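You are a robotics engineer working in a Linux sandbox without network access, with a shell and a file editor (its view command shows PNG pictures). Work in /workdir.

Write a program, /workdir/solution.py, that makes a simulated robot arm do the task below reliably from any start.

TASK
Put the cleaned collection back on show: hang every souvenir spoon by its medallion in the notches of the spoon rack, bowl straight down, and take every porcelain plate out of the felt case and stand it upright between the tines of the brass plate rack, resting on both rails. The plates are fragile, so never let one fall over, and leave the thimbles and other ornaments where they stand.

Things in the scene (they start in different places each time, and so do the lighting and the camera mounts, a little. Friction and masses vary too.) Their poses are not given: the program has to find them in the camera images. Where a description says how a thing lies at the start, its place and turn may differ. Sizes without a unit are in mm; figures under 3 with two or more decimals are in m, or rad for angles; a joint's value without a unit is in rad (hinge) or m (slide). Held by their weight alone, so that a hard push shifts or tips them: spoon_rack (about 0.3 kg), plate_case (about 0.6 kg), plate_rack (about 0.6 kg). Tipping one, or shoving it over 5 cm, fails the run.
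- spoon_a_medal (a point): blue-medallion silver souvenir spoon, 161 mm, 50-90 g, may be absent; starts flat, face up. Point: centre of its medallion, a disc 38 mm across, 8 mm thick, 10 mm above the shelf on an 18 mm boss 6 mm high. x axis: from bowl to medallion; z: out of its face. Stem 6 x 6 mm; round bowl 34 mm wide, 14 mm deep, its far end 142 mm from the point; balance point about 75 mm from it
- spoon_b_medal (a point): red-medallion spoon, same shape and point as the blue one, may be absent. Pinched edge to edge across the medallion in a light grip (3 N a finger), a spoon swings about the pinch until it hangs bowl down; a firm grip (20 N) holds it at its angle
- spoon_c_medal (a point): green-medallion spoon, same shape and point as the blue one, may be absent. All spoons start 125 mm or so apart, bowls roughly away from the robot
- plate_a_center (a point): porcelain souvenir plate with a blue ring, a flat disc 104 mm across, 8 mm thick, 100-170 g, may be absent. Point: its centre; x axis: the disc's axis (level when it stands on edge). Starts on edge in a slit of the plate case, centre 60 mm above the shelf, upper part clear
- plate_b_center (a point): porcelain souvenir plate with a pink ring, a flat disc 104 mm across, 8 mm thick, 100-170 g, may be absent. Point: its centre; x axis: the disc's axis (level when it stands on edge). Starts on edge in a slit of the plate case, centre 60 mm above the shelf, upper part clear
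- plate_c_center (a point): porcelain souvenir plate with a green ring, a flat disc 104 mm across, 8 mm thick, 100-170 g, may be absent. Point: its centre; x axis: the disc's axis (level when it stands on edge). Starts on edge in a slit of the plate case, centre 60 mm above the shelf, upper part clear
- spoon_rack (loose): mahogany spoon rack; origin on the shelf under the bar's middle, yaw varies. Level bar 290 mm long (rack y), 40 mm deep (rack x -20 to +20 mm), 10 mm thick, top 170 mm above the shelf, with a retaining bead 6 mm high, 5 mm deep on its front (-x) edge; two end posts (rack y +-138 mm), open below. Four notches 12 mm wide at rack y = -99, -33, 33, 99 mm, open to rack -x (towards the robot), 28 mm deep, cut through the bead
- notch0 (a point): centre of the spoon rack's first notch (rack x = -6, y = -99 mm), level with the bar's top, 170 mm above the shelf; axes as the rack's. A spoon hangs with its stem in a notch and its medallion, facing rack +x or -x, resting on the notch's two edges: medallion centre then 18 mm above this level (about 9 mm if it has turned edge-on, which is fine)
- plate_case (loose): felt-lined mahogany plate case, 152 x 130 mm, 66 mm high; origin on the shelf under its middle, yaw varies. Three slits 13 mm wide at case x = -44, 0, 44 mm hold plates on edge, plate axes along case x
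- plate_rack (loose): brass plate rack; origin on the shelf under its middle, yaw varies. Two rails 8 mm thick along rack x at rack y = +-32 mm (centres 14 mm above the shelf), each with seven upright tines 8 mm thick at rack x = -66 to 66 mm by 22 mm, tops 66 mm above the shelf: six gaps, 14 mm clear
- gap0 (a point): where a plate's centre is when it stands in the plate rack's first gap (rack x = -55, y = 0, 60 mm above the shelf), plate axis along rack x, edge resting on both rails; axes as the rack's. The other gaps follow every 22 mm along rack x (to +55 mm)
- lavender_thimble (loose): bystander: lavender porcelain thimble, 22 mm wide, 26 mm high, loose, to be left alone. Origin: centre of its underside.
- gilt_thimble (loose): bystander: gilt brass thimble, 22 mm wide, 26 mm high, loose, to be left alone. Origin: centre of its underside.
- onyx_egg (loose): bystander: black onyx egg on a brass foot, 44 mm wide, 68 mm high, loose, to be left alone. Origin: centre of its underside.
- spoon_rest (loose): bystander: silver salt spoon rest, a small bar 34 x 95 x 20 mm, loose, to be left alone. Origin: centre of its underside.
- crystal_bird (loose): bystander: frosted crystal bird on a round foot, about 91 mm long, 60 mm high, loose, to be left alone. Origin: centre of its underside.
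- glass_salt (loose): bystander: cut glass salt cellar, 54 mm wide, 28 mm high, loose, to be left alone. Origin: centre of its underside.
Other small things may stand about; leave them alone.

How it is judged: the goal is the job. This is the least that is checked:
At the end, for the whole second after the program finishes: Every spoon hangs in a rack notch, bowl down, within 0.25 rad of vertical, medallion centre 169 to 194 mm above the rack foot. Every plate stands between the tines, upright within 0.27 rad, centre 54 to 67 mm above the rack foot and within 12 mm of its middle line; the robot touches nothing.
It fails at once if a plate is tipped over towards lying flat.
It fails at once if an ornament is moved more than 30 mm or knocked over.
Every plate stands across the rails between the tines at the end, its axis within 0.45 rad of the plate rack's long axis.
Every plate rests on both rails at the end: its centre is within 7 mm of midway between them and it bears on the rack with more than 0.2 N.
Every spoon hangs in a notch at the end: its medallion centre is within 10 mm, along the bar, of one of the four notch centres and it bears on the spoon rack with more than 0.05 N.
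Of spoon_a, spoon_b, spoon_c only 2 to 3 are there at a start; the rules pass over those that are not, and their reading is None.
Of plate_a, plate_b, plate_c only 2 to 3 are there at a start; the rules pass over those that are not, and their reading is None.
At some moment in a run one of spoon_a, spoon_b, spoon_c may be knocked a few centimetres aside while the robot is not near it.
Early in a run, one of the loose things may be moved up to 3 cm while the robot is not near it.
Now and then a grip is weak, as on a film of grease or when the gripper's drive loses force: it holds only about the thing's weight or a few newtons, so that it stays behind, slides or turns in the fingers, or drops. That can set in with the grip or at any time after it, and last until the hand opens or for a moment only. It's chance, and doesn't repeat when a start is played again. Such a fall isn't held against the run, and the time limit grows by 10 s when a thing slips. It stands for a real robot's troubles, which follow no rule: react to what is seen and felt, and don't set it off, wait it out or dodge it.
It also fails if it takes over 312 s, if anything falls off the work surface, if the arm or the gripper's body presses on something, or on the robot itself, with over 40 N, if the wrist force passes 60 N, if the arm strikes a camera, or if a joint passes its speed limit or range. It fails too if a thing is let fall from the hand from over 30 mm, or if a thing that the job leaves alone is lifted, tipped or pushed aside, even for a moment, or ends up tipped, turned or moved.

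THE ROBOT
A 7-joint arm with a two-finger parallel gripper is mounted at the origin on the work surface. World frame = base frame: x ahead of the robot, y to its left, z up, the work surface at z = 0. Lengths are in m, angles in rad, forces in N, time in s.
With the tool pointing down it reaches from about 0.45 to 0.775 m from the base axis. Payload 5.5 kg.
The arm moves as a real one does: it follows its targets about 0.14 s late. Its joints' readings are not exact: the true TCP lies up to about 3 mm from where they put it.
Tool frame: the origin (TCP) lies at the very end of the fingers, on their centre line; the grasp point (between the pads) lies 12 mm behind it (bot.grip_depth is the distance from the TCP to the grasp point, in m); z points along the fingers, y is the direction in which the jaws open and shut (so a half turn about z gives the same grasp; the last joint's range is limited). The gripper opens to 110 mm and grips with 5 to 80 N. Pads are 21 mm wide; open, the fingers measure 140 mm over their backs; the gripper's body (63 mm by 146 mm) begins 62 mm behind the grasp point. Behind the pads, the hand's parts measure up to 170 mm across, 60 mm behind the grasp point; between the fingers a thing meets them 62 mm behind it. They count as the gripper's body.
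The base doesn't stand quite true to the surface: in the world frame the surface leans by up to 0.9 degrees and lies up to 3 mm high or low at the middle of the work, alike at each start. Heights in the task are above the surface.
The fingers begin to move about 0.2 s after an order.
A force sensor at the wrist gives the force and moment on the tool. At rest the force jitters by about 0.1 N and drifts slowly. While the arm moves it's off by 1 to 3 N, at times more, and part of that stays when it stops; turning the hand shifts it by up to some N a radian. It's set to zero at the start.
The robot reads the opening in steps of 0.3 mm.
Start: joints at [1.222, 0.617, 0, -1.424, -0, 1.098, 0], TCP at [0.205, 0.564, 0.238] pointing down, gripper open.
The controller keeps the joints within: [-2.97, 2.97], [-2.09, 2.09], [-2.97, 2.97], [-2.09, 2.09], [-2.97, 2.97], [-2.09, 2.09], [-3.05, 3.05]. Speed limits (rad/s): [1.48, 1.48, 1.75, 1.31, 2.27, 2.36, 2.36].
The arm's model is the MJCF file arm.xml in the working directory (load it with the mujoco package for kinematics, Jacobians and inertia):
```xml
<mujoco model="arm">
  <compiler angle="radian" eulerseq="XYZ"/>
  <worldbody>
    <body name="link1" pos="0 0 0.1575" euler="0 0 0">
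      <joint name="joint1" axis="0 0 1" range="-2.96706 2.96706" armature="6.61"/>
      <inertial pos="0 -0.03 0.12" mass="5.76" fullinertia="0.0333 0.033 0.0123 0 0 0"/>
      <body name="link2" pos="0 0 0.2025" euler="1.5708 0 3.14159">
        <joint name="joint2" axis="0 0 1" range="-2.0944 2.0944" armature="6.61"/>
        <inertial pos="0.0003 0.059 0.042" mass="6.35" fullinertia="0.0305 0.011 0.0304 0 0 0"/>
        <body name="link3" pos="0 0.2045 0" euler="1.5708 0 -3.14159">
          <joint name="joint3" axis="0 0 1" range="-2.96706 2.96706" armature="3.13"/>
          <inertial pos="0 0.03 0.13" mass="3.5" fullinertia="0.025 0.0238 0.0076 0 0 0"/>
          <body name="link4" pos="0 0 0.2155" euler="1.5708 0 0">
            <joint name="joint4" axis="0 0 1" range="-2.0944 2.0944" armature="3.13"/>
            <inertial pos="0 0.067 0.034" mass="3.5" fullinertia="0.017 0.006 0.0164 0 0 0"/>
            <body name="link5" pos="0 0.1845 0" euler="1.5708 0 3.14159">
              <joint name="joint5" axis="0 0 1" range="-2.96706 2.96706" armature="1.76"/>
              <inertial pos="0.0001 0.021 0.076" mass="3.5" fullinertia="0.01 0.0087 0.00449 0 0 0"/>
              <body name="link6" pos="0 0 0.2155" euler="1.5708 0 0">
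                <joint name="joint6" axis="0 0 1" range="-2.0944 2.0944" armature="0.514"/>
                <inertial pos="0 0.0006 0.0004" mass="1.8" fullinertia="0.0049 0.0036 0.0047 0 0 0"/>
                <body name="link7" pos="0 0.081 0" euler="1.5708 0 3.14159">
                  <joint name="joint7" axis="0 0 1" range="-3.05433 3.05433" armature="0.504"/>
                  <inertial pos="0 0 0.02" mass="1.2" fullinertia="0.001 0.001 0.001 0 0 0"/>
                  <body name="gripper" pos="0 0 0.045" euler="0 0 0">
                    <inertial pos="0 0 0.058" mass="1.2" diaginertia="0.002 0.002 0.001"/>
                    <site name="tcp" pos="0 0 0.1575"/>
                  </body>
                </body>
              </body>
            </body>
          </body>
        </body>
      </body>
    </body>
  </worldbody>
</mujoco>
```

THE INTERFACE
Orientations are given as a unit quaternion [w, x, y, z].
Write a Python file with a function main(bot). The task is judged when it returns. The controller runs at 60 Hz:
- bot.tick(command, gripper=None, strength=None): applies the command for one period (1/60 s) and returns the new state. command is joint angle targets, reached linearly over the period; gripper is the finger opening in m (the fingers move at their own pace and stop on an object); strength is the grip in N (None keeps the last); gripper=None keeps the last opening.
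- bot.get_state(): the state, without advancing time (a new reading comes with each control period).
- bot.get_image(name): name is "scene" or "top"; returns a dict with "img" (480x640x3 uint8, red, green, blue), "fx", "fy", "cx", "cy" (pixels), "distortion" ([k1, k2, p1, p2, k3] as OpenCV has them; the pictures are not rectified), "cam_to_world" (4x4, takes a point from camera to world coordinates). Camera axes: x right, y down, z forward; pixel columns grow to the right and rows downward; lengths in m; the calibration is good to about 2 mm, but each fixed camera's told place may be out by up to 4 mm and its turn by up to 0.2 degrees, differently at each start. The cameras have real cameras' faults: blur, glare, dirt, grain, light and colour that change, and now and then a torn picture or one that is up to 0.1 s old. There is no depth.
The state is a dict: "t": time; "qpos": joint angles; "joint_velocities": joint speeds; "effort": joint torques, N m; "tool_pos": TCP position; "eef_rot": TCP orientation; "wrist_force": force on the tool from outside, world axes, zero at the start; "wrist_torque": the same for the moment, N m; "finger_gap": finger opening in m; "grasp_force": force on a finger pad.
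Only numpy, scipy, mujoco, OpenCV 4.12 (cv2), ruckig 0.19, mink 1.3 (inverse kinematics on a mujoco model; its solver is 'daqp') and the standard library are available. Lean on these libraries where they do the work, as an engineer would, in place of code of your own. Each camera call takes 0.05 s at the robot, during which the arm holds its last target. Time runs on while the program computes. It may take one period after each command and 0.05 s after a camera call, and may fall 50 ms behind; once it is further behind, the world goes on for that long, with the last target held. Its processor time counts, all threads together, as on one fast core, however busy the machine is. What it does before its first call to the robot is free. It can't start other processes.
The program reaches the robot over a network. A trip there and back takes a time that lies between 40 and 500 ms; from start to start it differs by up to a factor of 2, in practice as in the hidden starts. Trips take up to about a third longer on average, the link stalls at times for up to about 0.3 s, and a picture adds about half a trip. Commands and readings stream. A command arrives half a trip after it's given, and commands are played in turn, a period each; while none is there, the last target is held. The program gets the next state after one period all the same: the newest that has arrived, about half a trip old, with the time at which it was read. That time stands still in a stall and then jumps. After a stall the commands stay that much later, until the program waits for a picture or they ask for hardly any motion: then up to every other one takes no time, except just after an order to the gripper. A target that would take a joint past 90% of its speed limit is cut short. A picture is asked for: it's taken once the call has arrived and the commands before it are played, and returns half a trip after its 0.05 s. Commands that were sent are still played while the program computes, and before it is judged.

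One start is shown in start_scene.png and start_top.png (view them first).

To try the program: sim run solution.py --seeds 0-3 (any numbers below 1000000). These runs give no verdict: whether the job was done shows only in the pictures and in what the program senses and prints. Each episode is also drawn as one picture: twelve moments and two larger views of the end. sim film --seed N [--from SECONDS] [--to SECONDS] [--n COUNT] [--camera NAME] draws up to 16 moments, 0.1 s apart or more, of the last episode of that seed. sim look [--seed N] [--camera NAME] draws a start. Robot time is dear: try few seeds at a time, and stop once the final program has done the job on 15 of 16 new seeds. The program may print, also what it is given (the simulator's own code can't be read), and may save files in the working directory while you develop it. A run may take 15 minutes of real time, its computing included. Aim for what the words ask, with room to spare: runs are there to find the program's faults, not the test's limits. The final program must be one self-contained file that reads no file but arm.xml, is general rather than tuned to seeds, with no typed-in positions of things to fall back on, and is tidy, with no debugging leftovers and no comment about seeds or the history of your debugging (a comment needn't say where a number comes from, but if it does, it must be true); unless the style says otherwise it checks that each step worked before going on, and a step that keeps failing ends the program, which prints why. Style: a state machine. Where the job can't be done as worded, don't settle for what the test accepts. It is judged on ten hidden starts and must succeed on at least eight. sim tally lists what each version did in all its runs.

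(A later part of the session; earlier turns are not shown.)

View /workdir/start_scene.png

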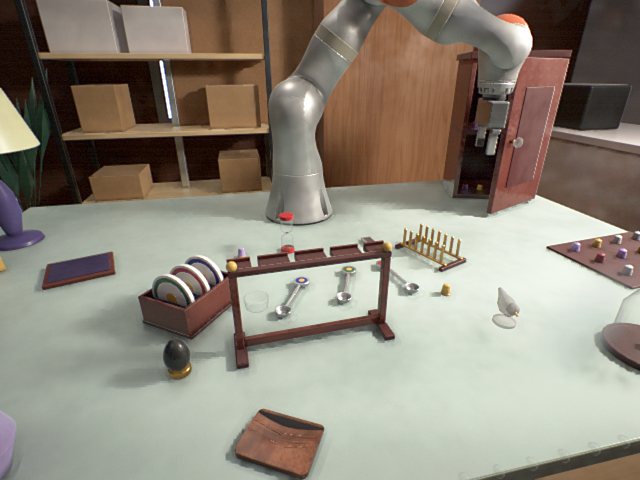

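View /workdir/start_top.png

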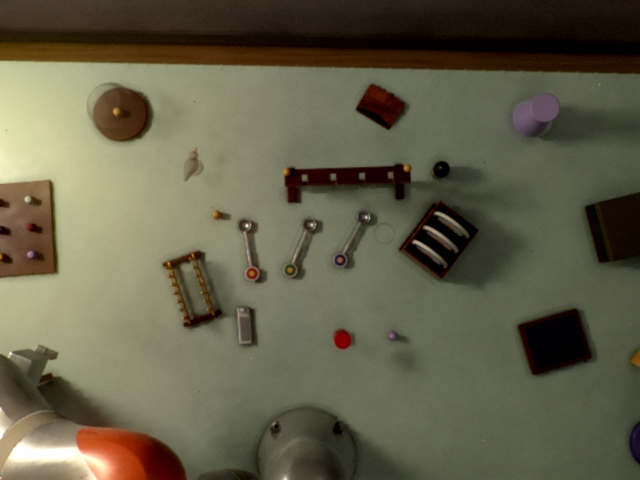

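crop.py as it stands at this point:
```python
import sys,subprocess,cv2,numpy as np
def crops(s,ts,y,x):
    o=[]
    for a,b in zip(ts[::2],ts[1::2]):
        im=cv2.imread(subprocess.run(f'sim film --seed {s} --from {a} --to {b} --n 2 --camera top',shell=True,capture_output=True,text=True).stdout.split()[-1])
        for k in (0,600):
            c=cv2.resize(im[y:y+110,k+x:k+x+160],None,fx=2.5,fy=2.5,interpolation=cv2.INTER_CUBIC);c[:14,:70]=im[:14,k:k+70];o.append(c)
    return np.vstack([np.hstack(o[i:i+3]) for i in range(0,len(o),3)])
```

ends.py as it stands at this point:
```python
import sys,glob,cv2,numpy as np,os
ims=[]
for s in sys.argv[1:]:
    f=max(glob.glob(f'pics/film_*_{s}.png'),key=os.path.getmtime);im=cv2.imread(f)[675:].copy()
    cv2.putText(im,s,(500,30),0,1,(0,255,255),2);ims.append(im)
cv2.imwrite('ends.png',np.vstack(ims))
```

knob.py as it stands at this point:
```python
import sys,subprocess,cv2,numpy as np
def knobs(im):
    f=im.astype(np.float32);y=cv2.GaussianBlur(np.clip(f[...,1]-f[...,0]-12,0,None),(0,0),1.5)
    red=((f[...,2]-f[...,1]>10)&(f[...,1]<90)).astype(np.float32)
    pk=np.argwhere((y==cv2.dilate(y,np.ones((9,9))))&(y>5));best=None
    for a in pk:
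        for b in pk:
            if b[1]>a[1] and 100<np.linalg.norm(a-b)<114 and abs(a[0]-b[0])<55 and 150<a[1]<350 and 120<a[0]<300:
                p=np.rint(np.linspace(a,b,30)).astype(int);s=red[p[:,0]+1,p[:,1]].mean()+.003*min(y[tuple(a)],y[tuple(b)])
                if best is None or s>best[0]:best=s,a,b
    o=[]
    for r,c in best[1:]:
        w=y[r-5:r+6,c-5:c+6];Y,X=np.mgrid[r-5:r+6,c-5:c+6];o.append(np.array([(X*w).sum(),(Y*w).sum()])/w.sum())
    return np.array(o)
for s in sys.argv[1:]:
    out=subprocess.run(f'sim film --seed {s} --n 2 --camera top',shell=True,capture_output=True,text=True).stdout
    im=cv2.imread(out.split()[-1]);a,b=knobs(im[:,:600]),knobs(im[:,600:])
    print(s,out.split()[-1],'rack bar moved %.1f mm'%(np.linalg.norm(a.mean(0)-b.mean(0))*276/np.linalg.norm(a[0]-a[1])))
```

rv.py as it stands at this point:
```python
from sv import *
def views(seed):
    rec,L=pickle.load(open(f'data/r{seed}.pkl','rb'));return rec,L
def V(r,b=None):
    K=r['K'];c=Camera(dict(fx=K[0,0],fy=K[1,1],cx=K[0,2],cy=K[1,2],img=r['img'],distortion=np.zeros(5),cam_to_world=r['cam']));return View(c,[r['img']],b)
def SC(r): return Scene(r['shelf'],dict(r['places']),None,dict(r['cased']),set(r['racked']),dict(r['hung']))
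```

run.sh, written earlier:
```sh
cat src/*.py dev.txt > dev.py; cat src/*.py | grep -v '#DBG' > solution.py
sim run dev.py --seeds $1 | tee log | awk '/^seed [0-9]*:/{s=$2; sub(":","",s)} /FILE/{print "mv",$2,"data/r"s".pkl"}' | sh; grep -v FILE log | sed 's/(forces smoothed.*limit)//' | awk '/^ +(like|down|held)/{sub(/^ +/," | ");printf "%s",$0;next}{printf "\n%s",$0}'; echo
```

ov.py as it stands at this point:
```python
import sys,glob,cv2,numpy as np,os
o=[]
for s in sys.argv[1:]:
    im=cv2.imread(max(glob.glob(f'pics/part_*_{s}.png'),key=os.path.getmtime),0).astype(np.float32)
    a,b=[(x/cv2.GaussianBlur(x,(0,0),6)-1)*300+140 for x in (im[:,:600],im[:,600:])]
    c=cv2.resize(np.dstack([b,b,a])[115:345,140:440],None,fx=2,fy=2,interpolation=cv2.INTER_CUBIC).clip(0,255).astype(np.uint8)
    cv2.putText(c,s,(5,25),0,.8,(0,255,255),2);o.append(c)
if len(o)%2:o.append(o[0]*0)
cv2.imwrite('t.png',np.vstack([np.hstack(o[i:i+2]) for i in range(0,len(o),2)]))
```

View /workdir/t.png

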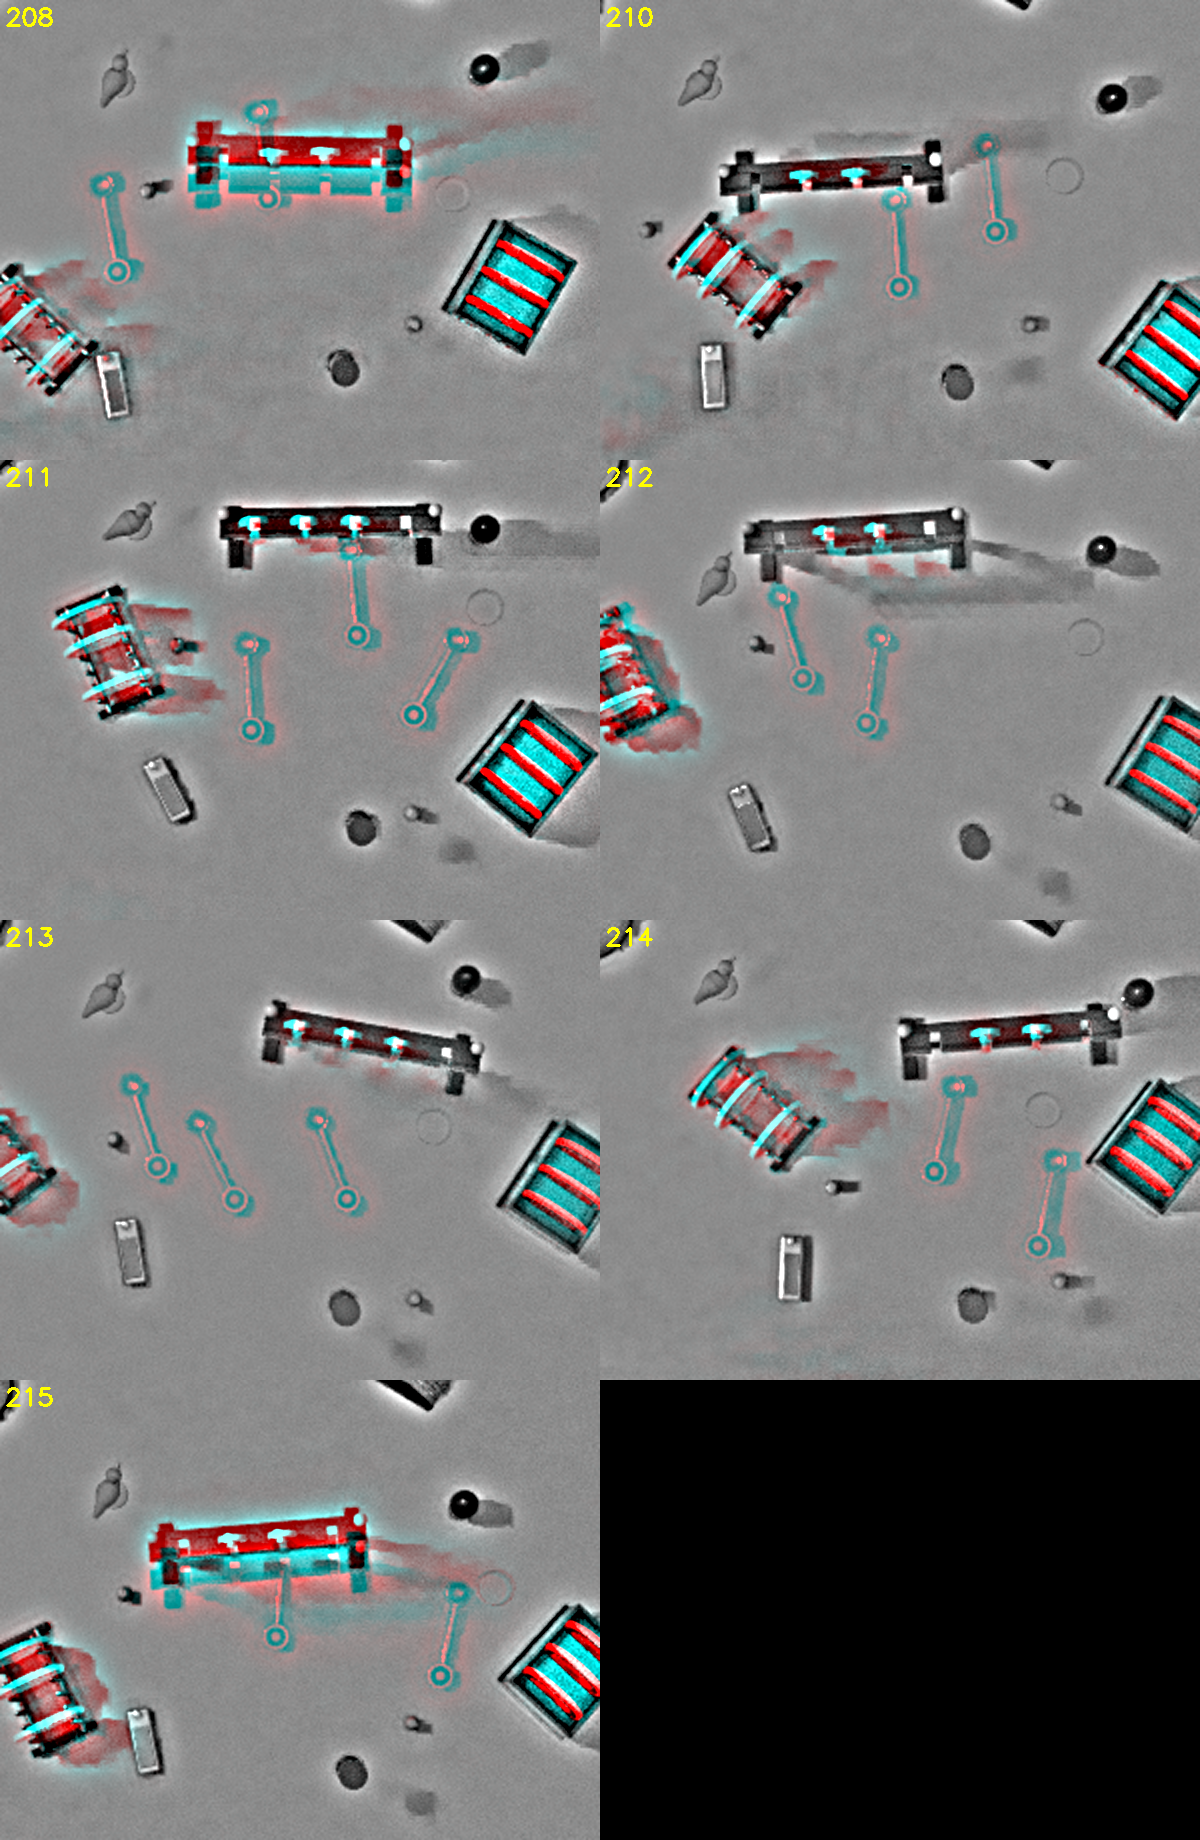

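```bash
cd /workdir && python -c "
from crop import *
a=crops(208,[0,80,91,93,95,97,104,106,113,124,126,129,135,137,139,144,156,260],150,225)
cv2.imwrite('t.png',np.clip((a.astype(float)-70)*2.2,0,255).astype(np.uint8))"
```

View /workdir/t.png

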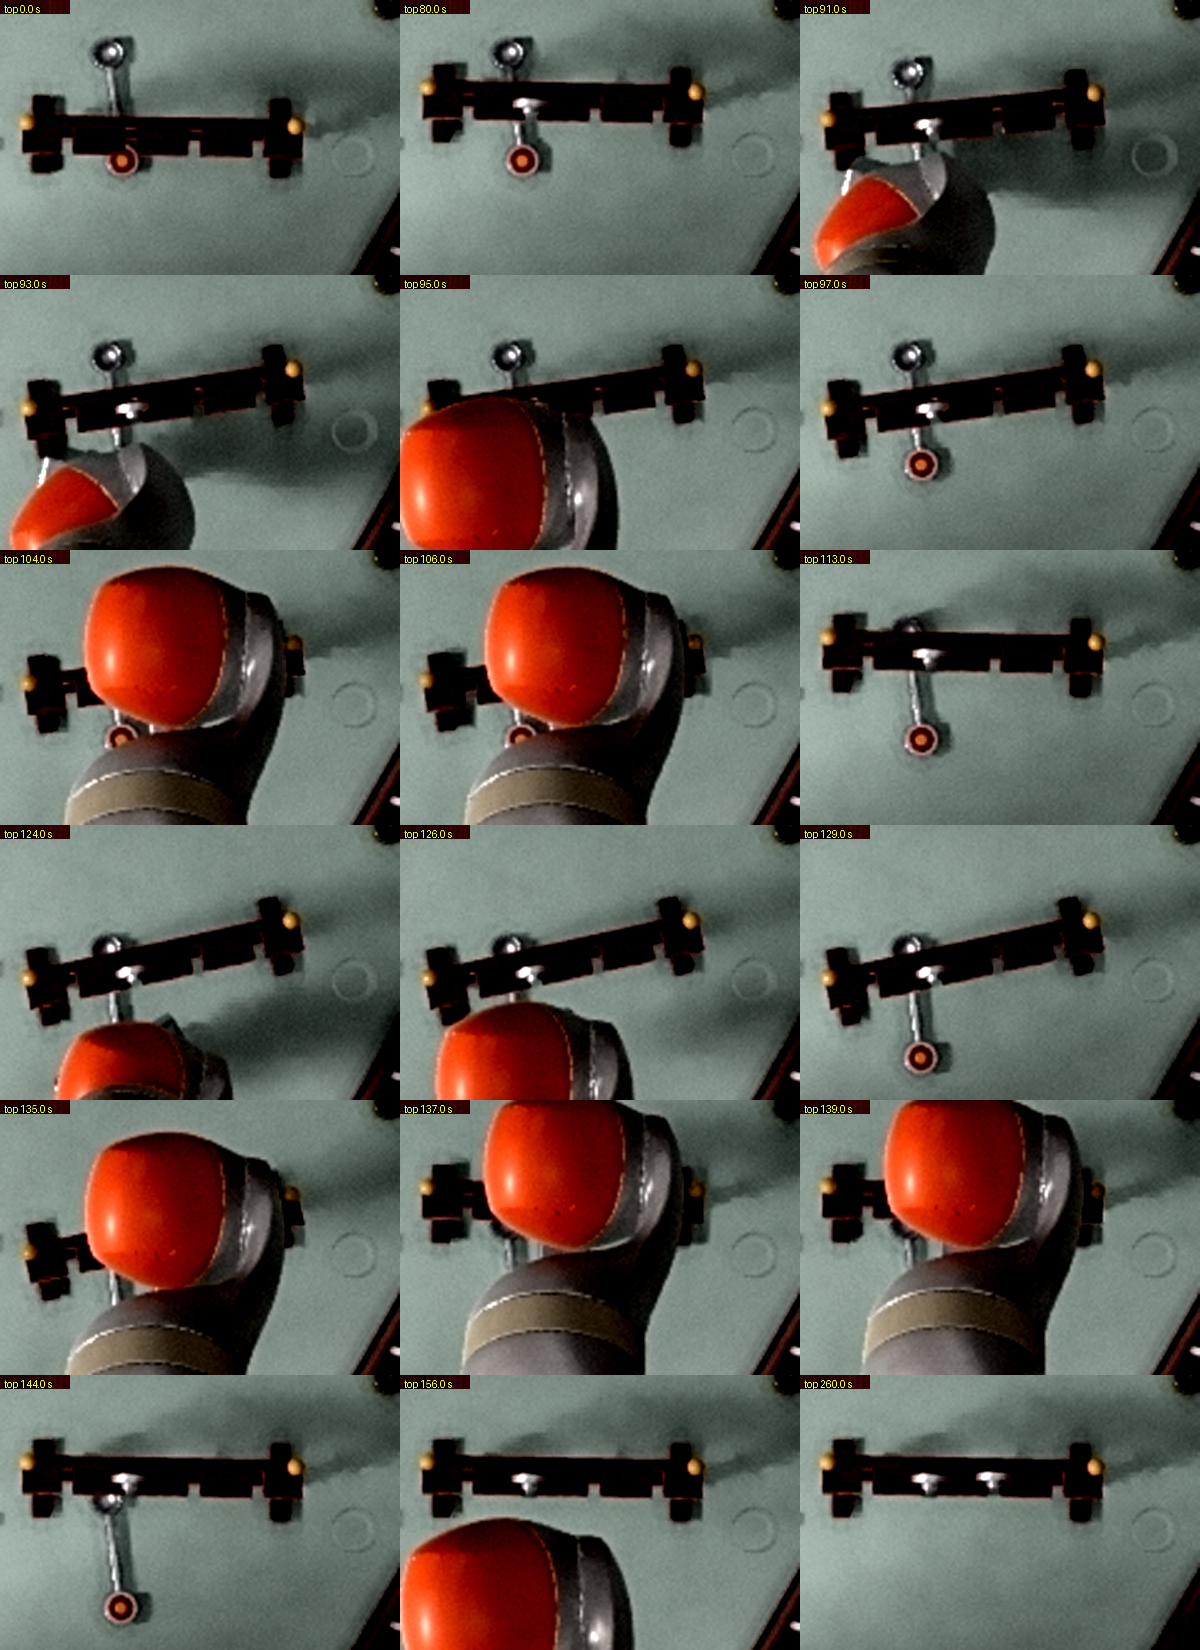

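```bash
cd /workdir && cat > mv.py <<'E'
import sys,glob,cv2,numpy as np,os
o=[]
for s in sys.argv[1:]:
    im=cv2.imread(max(glob.glob(f'pics/part_*_{s}.png'),key=os.path.getmtime) if s!='208' else 'pics/part_31_208.png').astype(np.float32)
    a,b=[np.log(cv2.GaussianBlur(x,(0,0),.8)+20) for x in (im[:,:600],im[:,600:])]
    d=b-a;d-=cv2.GaussianBlur(d,(0,0),3)
    c=cv2.resize((128+d*2500+(a-cv2.GaussianBlur(a,(0,0),8))*30)[70:370,100:500].clip(0,255).astype(np.uint8),None,fx=1.5,fy=1.5)
    cv2.putText(c,s,(5,25),0,.8,(0,255,255),2);o.append(c)
if len(o)%2:o.append(o[0]*0)
cv2.imwrite('t.png',np.vstack([np.hstack(o[i:i+2]) for i in range(0,len(o),2)]))
E
python mv.py 208 210 211 212 213 214 215; sim tally --help | head; sim --help | head -30
```

View /workdir/t.png

```text
usage: sim tally [-h] [program]

positional arguments:
  program

options:
  -h, --help  show this help message and exit
usage: sim [-h] {run,look,film,tally} ...

positional arguments:
  {run,look,film,tally}

options:
  -h, --help            show this help message and exit
```

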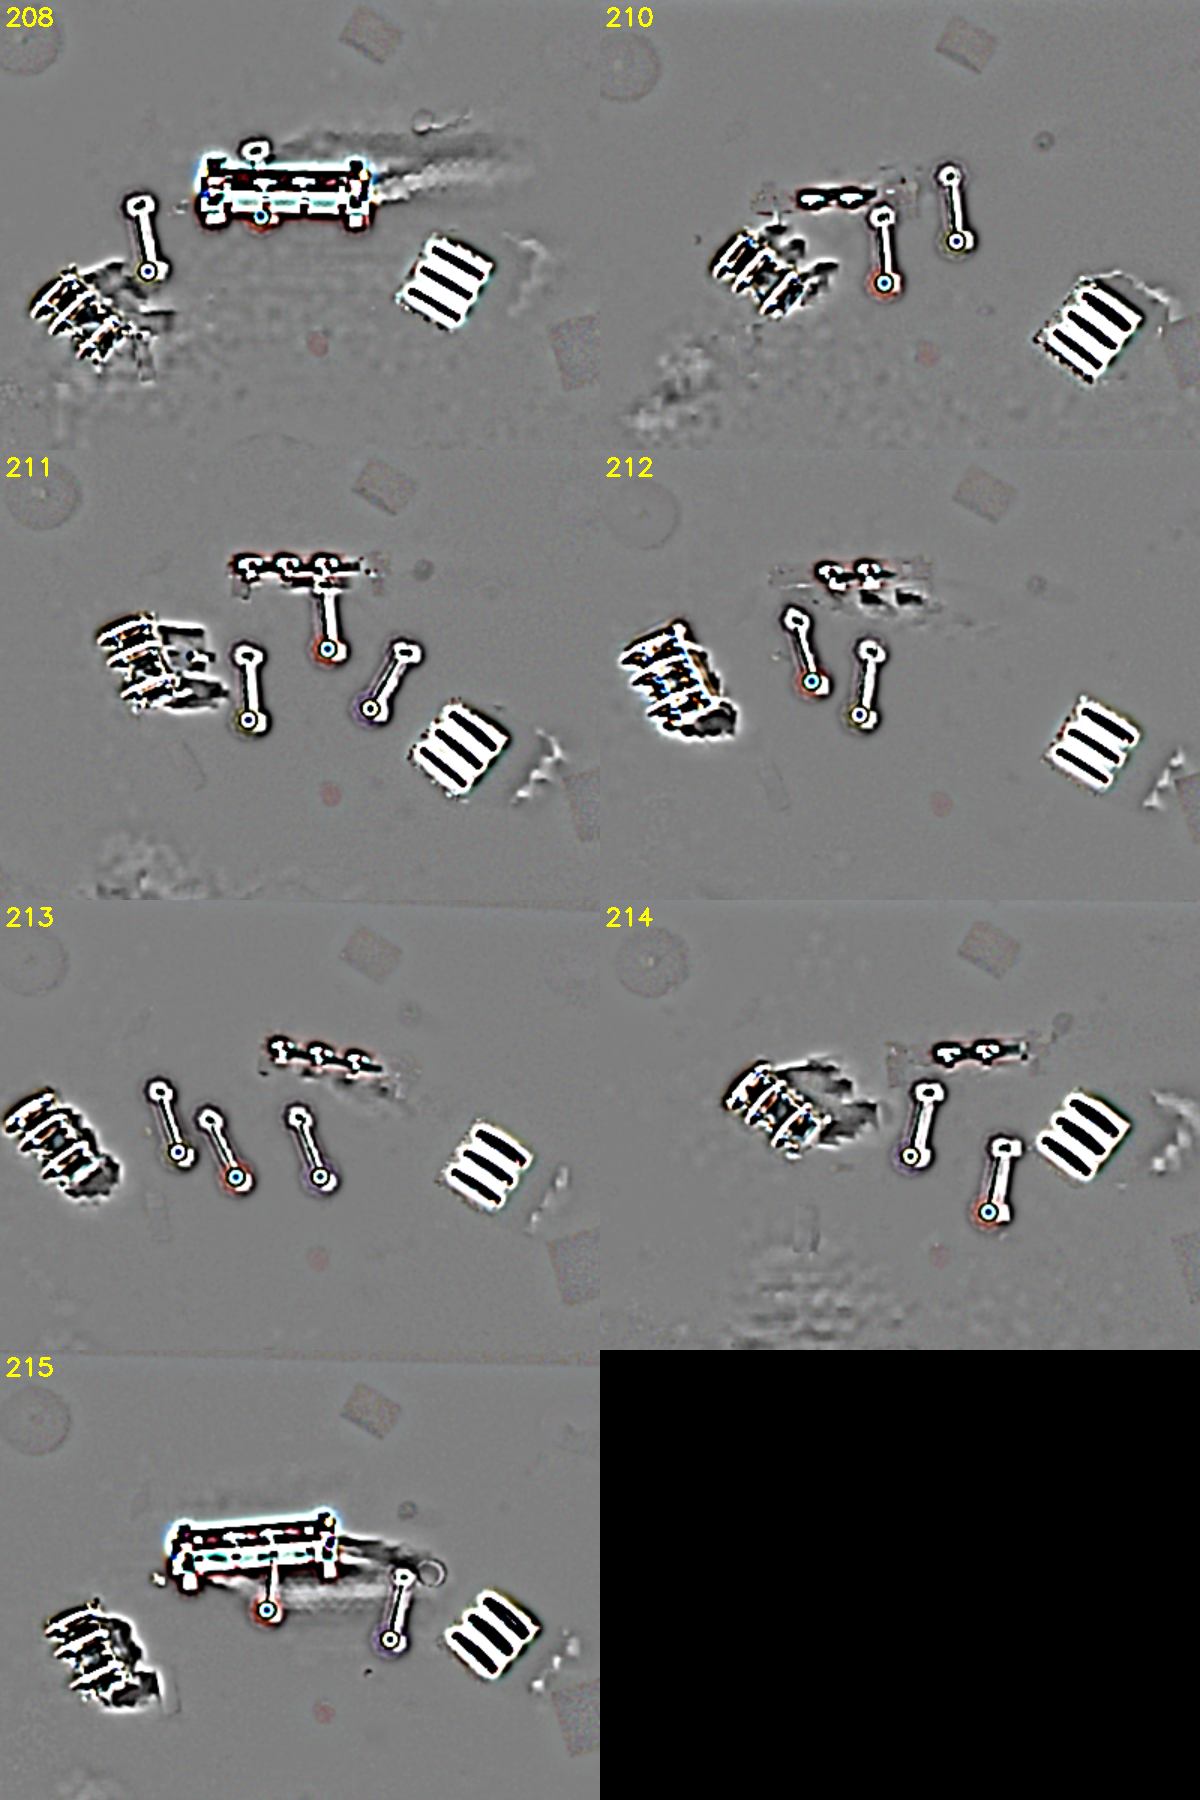

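```bash
cd /workdir && python -c "
from crop import *
a=np.vstack([crops(212,[0,4,12,101,126,171],165,70),crops(215,[0,20,50,65,98,211],160,180),crops(215,[0,98,106,112,122,211],180,310)])
cv2.imwrite('t.png',np.clip((a.astype(float)-60)*1.8,0,255).astype(np.uint8))"
```

View /workdir/t.png

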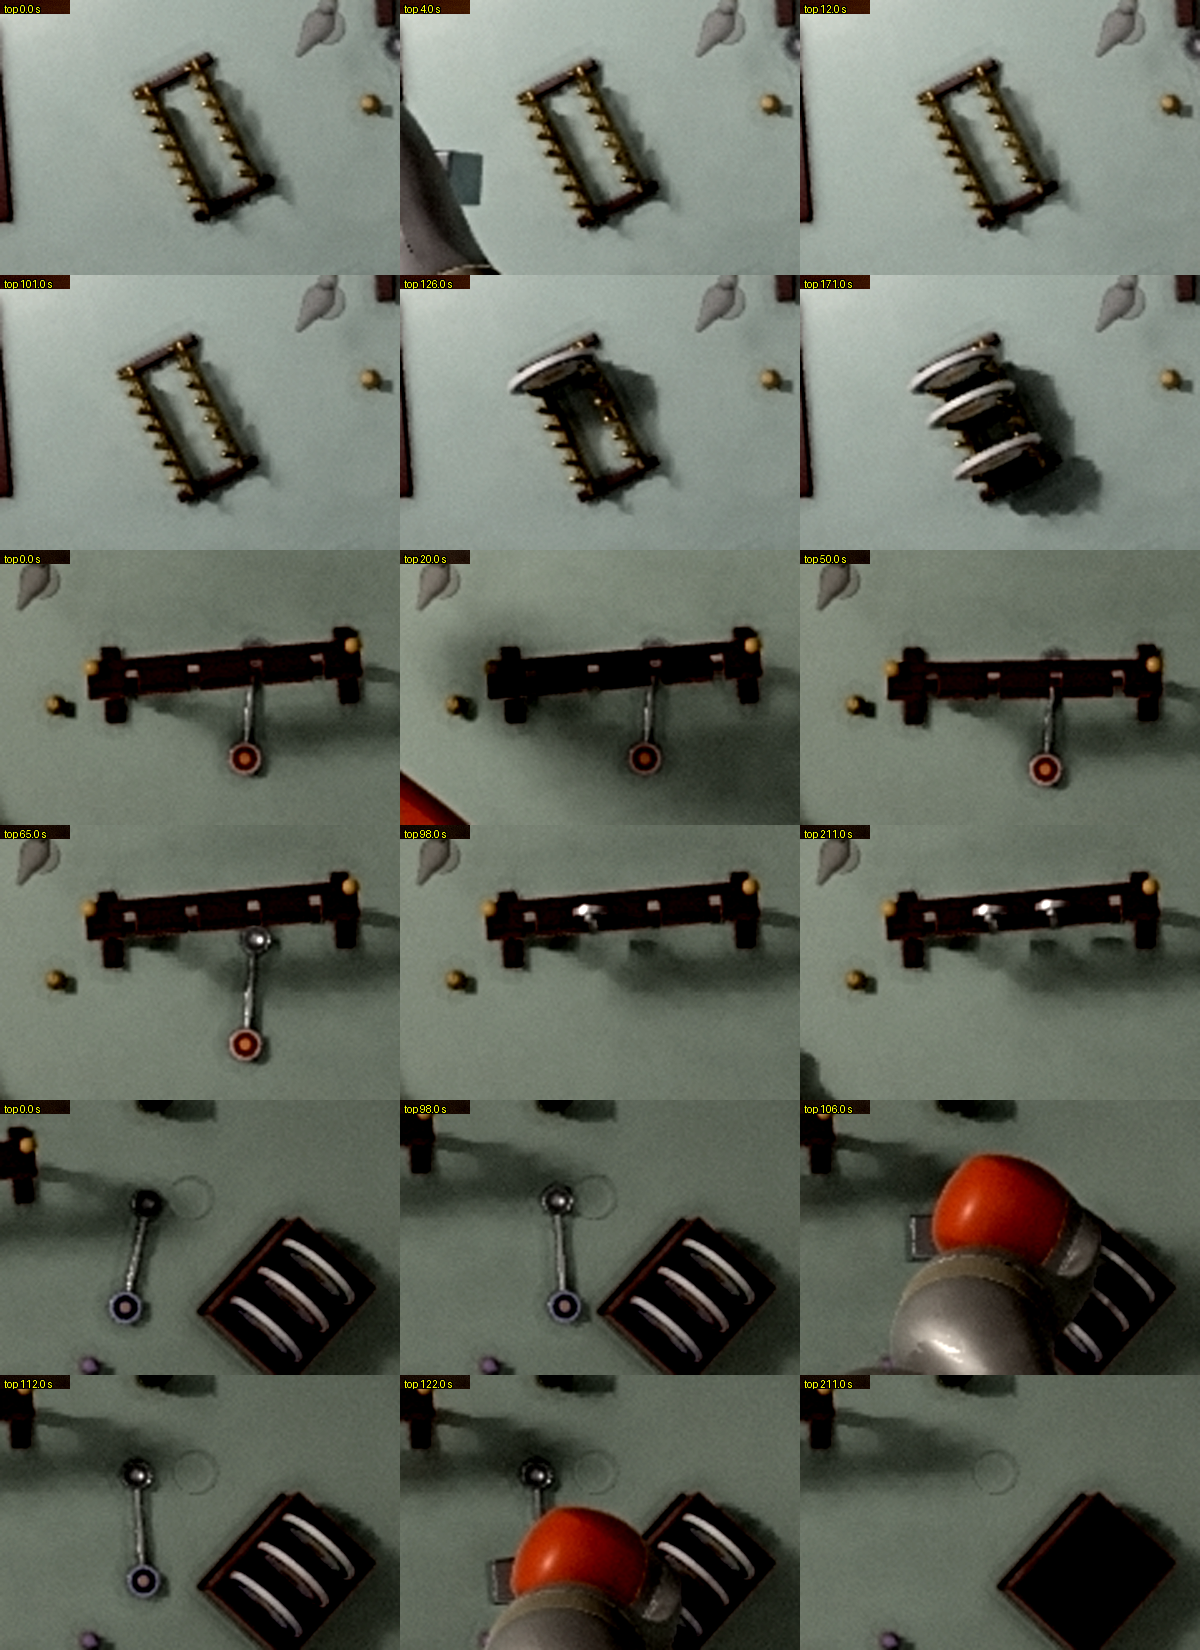

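```bash
cd /workdir && python - <<'E'
import subprocess,cv2,numpy as np
def fr(a,b):
    return cv2.imread(subprocess.run(f'sim film --seed 215 --from {a} --to {b} --n 2 --camera top',shell=True,capture_output=True,text=True).stdout.split()[-1])
print(subprocess.run('sim film --seed 215 --from 0 --to 97 --n 16 --camera top | cut -d" " -f2 | xargs -I{} cp {} t.png',shell=True))
E
sim run solution.py --seeds 216-220 | sed 's/(forces smoothed.*limit)//' | tee f2.log | grep -v -e drawn -e printed:; python ends.py 216 217 218; cp ends.png e1.png; python ends.py 219 220; sim tally | tail -1; python knob.py 216 217 218 219 220
```

View /workdir/t.png

View /workdir/e1.png

View /workdir/ends.png

```text
CompletedProcess(args='sim film --seed 215 --from 0 --to 97 --n 16 --camera top | cut -d" " -f2 | xargs -I{} cp {} t.png', returncode=0)
seed 216: ran (123.05 s, 5.0 s of it while the program computed)
  peaks : {'wrist_N': 9.81, 'joint_speed': 0.78}
     28.5 s  CALIBRATE failed: the fingers could not be made out
     59.6 s  CALIBRATE failed: the fingers could not be made out
     90.2 s  CALIBRATE failed: the fingers could not be made out
    120.8 s  CALIBRATE failed: the fingers could not be made out
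    120.8 s  giving up, because CALIBRATE keeps failing
seed 217: ran (205.91 s, 14.17 s of it while the program computed)
  peaks : {'wrist_N': 10.08, 'joint_speed': 0.78}
     69.7 s  the blue spoon hangs in the notch at 33 mm
     81.8 s  RAISE_SPOON failed: the thing is not in the hand (opening 0.6 mm)
     96.8 s  RAISE_SPOON failed: the thing is not in the hand (opening 0.6 mm)
    132.2 s  the green spoon hangs in the notch at -33 mm
    155.8 s  a plate stands in the gap at 55 mm
    178.1 s  a plate stands in the gap at -55 mm
    202.0 s  a plate stands in the gap at 11 mm
    202.0 s  done: 2 spoons hang and 3 plates stand
seed 218: ran (200.99 s, 13.52 s of it while the program computed)
  peaks : {'wrist_N': 9.0, 'joint_speed': 0.78}
     69.0 s  the blue spoon hangs in the notch at -33 mm
    100.1 s  the green spoon hangs in the notch at 33 mm
    129.1 s  the red spoon hangs in the notch at -99 mm
    151.3 s  a plate stands in the gap at 55 mm
    174.1 s  a plate stands in the gap at -55 mm
    197.1 s  a plate stands in the gap at 11 mm
    197.1 s  done: 3 spoons hang and 3 plates stand
seed 219: ran (212.57 s, 14.26 s of it while the program computed)
  peaks : {'wrist_N': 14.35, 'joint_speed': 0.78}
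     65.4 s  the blue spoon hangs in the notch at 33 mm
     98.2 s  the green spoon hangs in the notch at -33 mm
    111.5 s  moved the red spoon to where it has more room
    141.4 s  the red spoon hangs in the notch at 99 mm
    163.6 s  a plate stands in the gap at 55 mm
    186.4 s  a plate stands in the gap at -55 mm
    208.7 s  a plate stands in the gap at 11 mm
    208.7 s  done: 3 spoons hang and 3 plates stand
seed 220: ran (212.12 s, 14.45 s of it while the program computed)
  peaks : {'wrist_N': 10.24, 'joint_speed': 0.78}
     65.1 s  the blue spoon hangs in the notch at -33 mm
     79.5 s  moved the red spoon to where it has more room
    110.8 s  the red spoon hangs in the notch at 33 mm
    139.4 s  the green spoon hangs in the notch at -99 mm
    161.9 s  a plate stands in the gap at 55 mm
    185.0 s  a plate stands in the gap at -55 mm
    208.2 s  a plate stands in the gap at 11 mm
    208.2 s  done: 3 spoons hang and 3 plates stand
5 run
version 19, solution.py as it stands: 12 runs, on seeds 208,210-220; peak wrist force 25 N, highest fall 2 mm, largest shift of a thing to be left alone 6 mm
216 /workdir/pics/part_60_216.png rack bar moved 0.2 mm
217 /workdir/pics/part_61_217.png rack bar moved 0.9 mm
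218 /workdir/pics/part_62_218.png rack bar moved 0.2 mm
219 /workdir/pics/part_63_219.png rack bar moved 0.1 mm
220 /workdir/pics/part_64_220.png rack bar moved 0.1 mm
```

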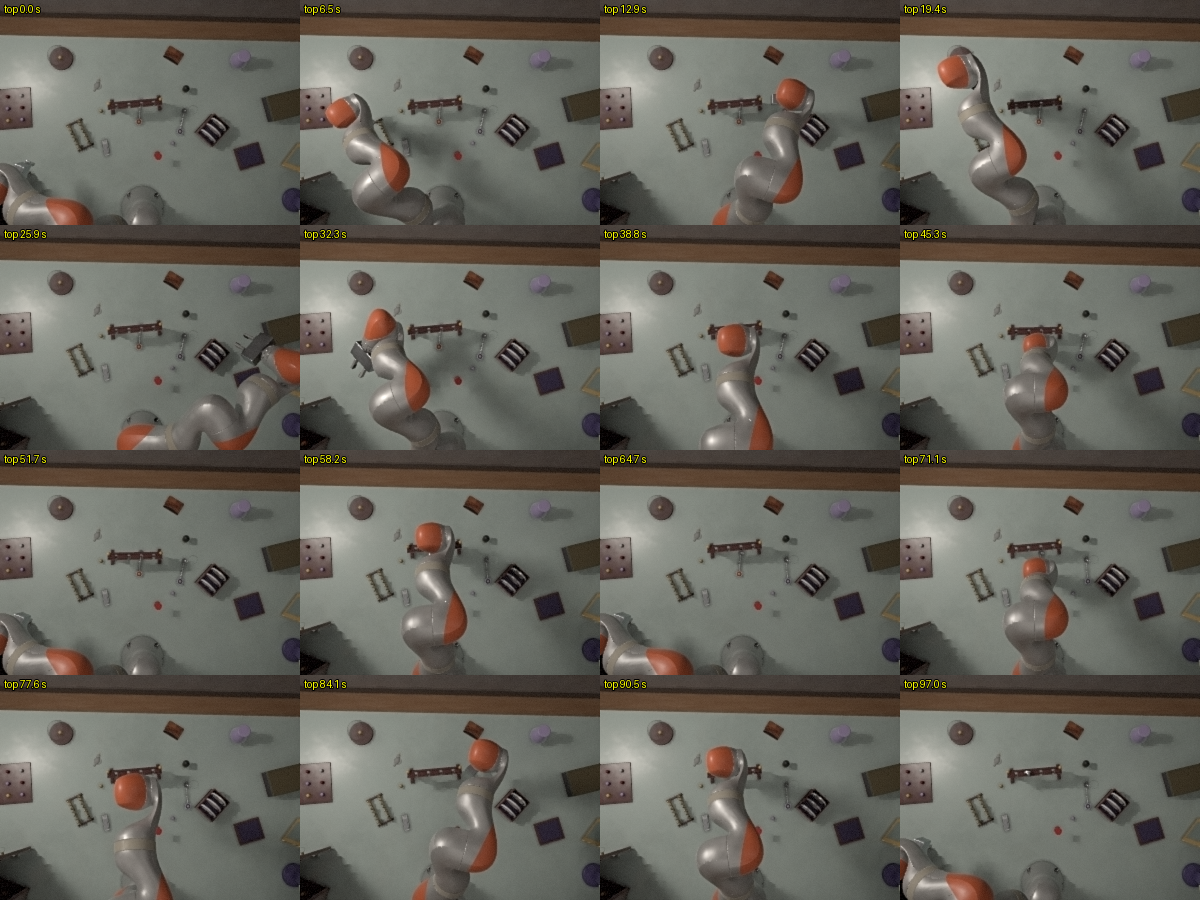

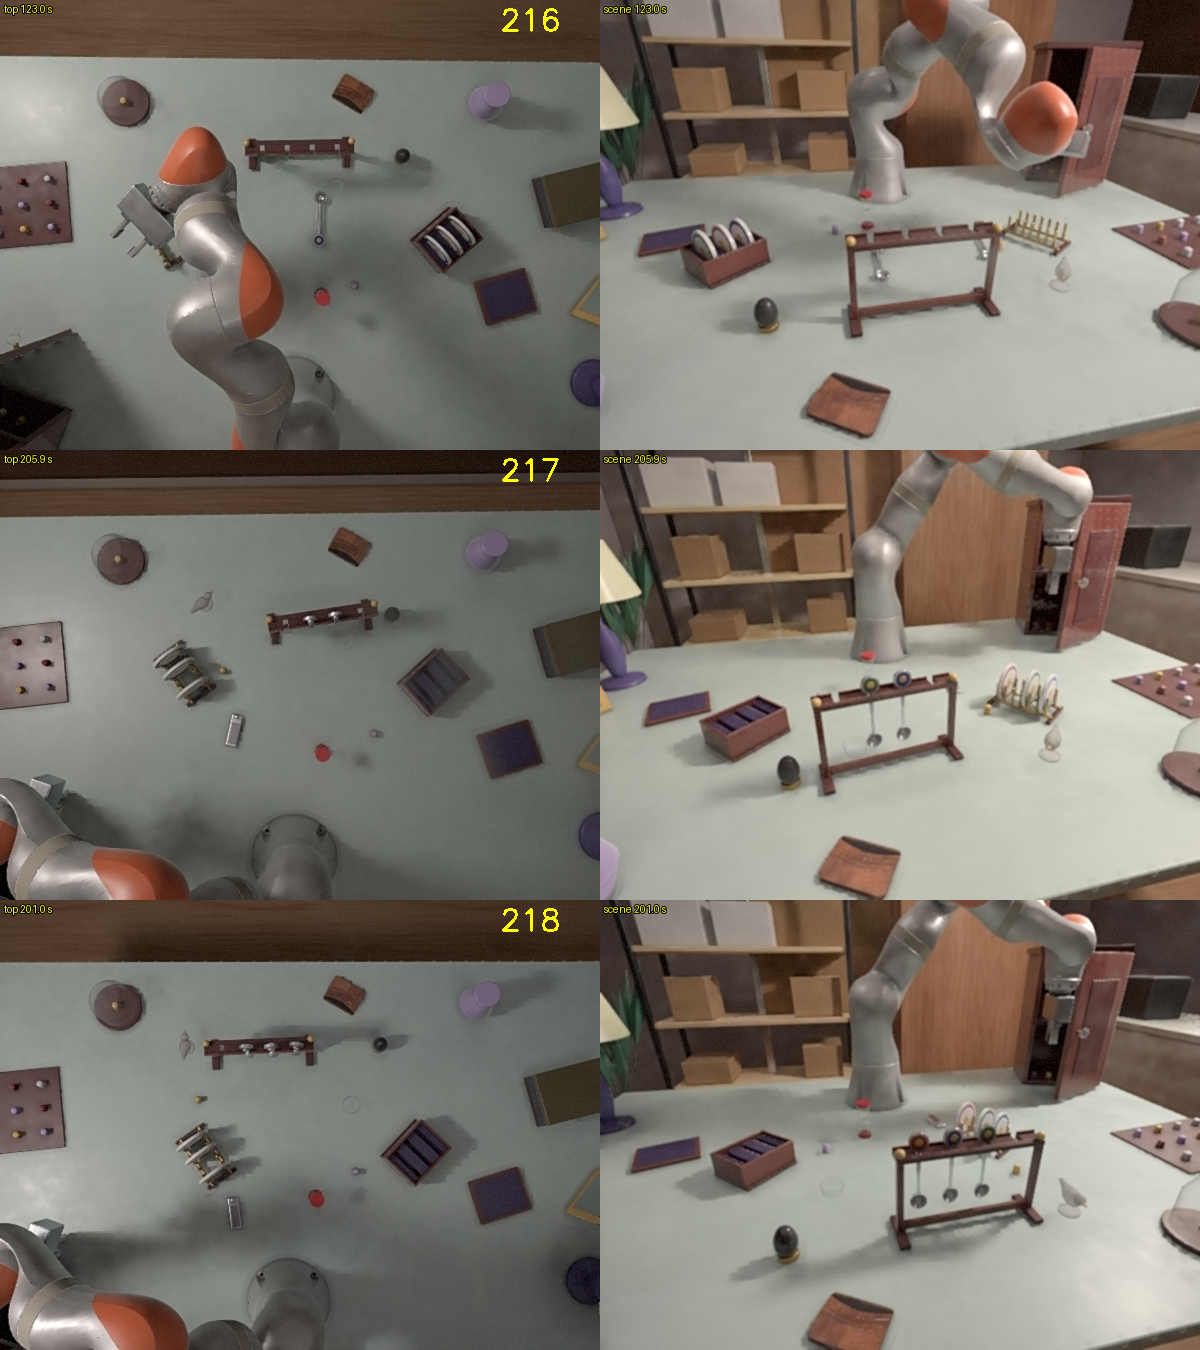

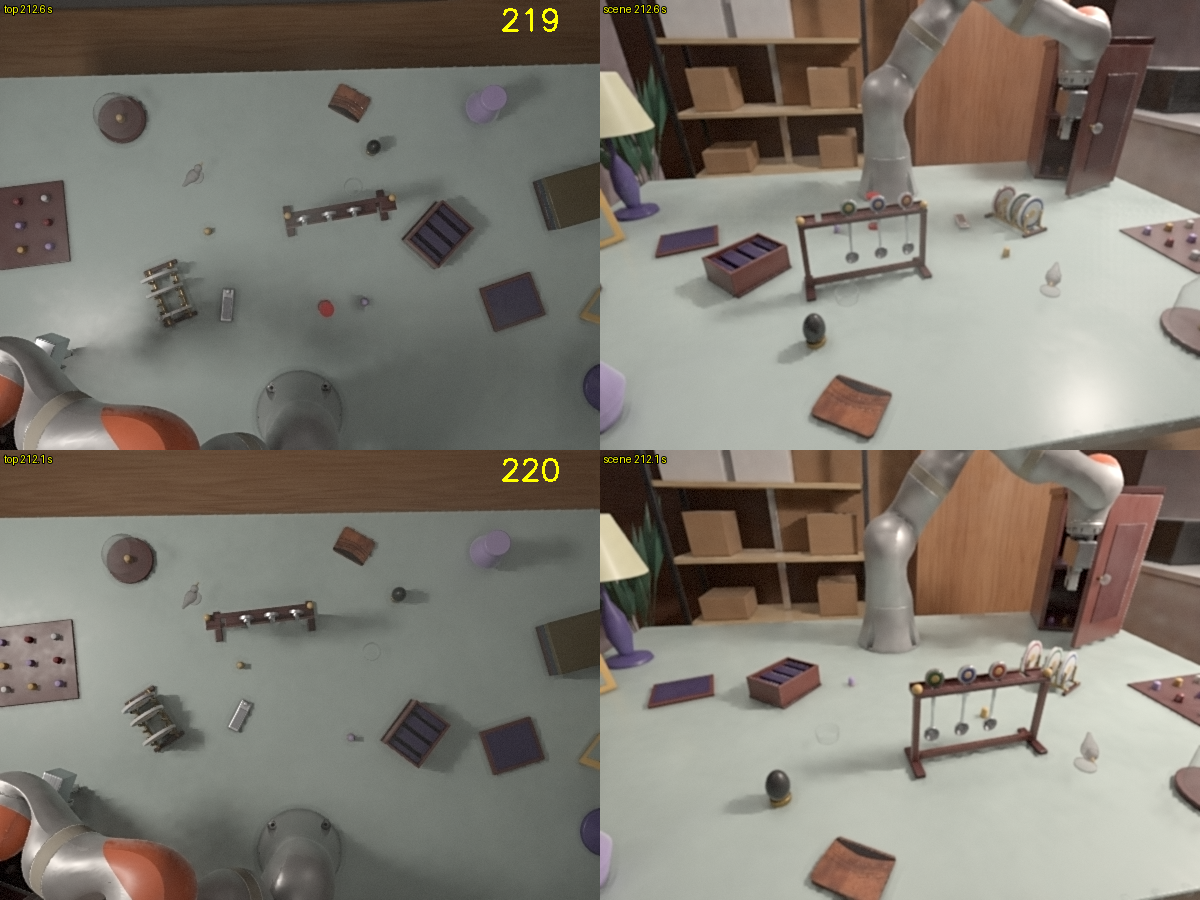

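```bash
cd /workdir && cp dev0.txt dev.txt; echo "MOST_FAILURES=1" >> dev.txt; sh run.sh 216; cp dev0.txt dev.txt; cat rc.py; export OMP_NUM_THREADS=1 OPENBLAS_NUM_THREADS=1; cat > fq.py <<'E'
from rv import *
import sys
rec,L=views(int(sys.argv[1]));B={r['n']:V(r) for r in rec[:2]};o=[]
for r in rec[2:11]:
    v=V(r,B[r['n']]);h=r['hand'];s=Sighting(v,fingers_model(r['gap']),h,placed(KNUCKLES+HAND,h))
    print(r['n'],round(s.quality,2),s.quality and ((v.camera.frame@s.seen-h)[:3,3]*1e3).round(1),r['gap'])
    c=v.camera.project(to_world(h,(0,0,-.03))).astype(int);o.append(cv2.resize(cv2.getRectSubPix(r['img'],(80,60),tuple(map(float,c)))[...,::-1],None,fx=5,fy=5,interpolation=cv2.INTER_CUBIC))
cv2.imwrite('t.png',np.vstack([np.hstack(o[i:i+3]) for i in (0,3,6)]+[np.hstack([cv2.resize(r['img'][...,::-1],(600,450)) for r in rec[1:3]])]))
E
python fq.py 216
```

View /workdir/t.png

```text
undefined set() unused {'main', '_', '__init__'} long []

seed 216: ran (30.97 s, 2.27 s of it while the program computed)
  peaks : {'wrist_N': 5.82, 'joint_speed': 0.78}
     28.6 s  CALIBRATE failed: the fingers could not be made out
     28.6 s  giving up, because CALIBRATE keeps failing
1 run
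from rv import *
np.set_printoptions(precision=1)
def go(seed):
    rec,L=views(seed);R=[r for r in rec if r['st']=='calibrate'];vs=[V(r) for r in R[:2]];sc=Scene();k=Kinematics();H={'top':[],'scene':[]}
    for n in FIXTURES: sc.find_fixture(n,vs[:1])
    sc.find_cased_plates(vs[:1])
    for r in R[2:]:
        b=vs[r['n']=='scene'];H[r['n']].append((View(b.camera,[r['img']],b),k.inverse(r['hand']),r['gap']))
    t=time.time();sc.calibrate(vs,k,H);t=time.time()-t
    m=[np.linalg.norm(g.misfit(sc.frame(n))[:3]) if g.quality else -1 for n in FIXTURES for g in(Sighting(v,sc.model(n),sc.frame(n),sc.occluders(n)) for v in vs)]
    sc.find_spoons(vs,set());sc.find_clutter(vs)
    print(seed,'%.1fs'%t,sc.dbg['hands'],sc.shelf[2,:2]*1e3,on_shelf(sc.shelf,.48,0)[2,3:]*1e3,np.array(m))
from multiprocessing import Pool
Pool(4).map(go,map(int,sys.argv[1:]))
scene 0.92 [-1.8 -5.9  4.3] 0.04991
scene 0.35 [ 1.7 -3.   4.7] 0.04991
scene 0.28 [-4.9 -5.2  2.1] 0.04991
scene 0.24 [-0.  -3.1  3.1] 0.04991
scene 0.22 [ 2.4 -1.4  3.3] 0.04991
scene 0.93 [-3.  -5.1  3.8] 0.04991
top 0.91 [-2.  -1.9 -2.5] 0.04991
top 0.95 [ 0.2 -0.4 -7.4] 0.04991
top 0.93 [ -1.    5.5 -12.3] 0.04991
```

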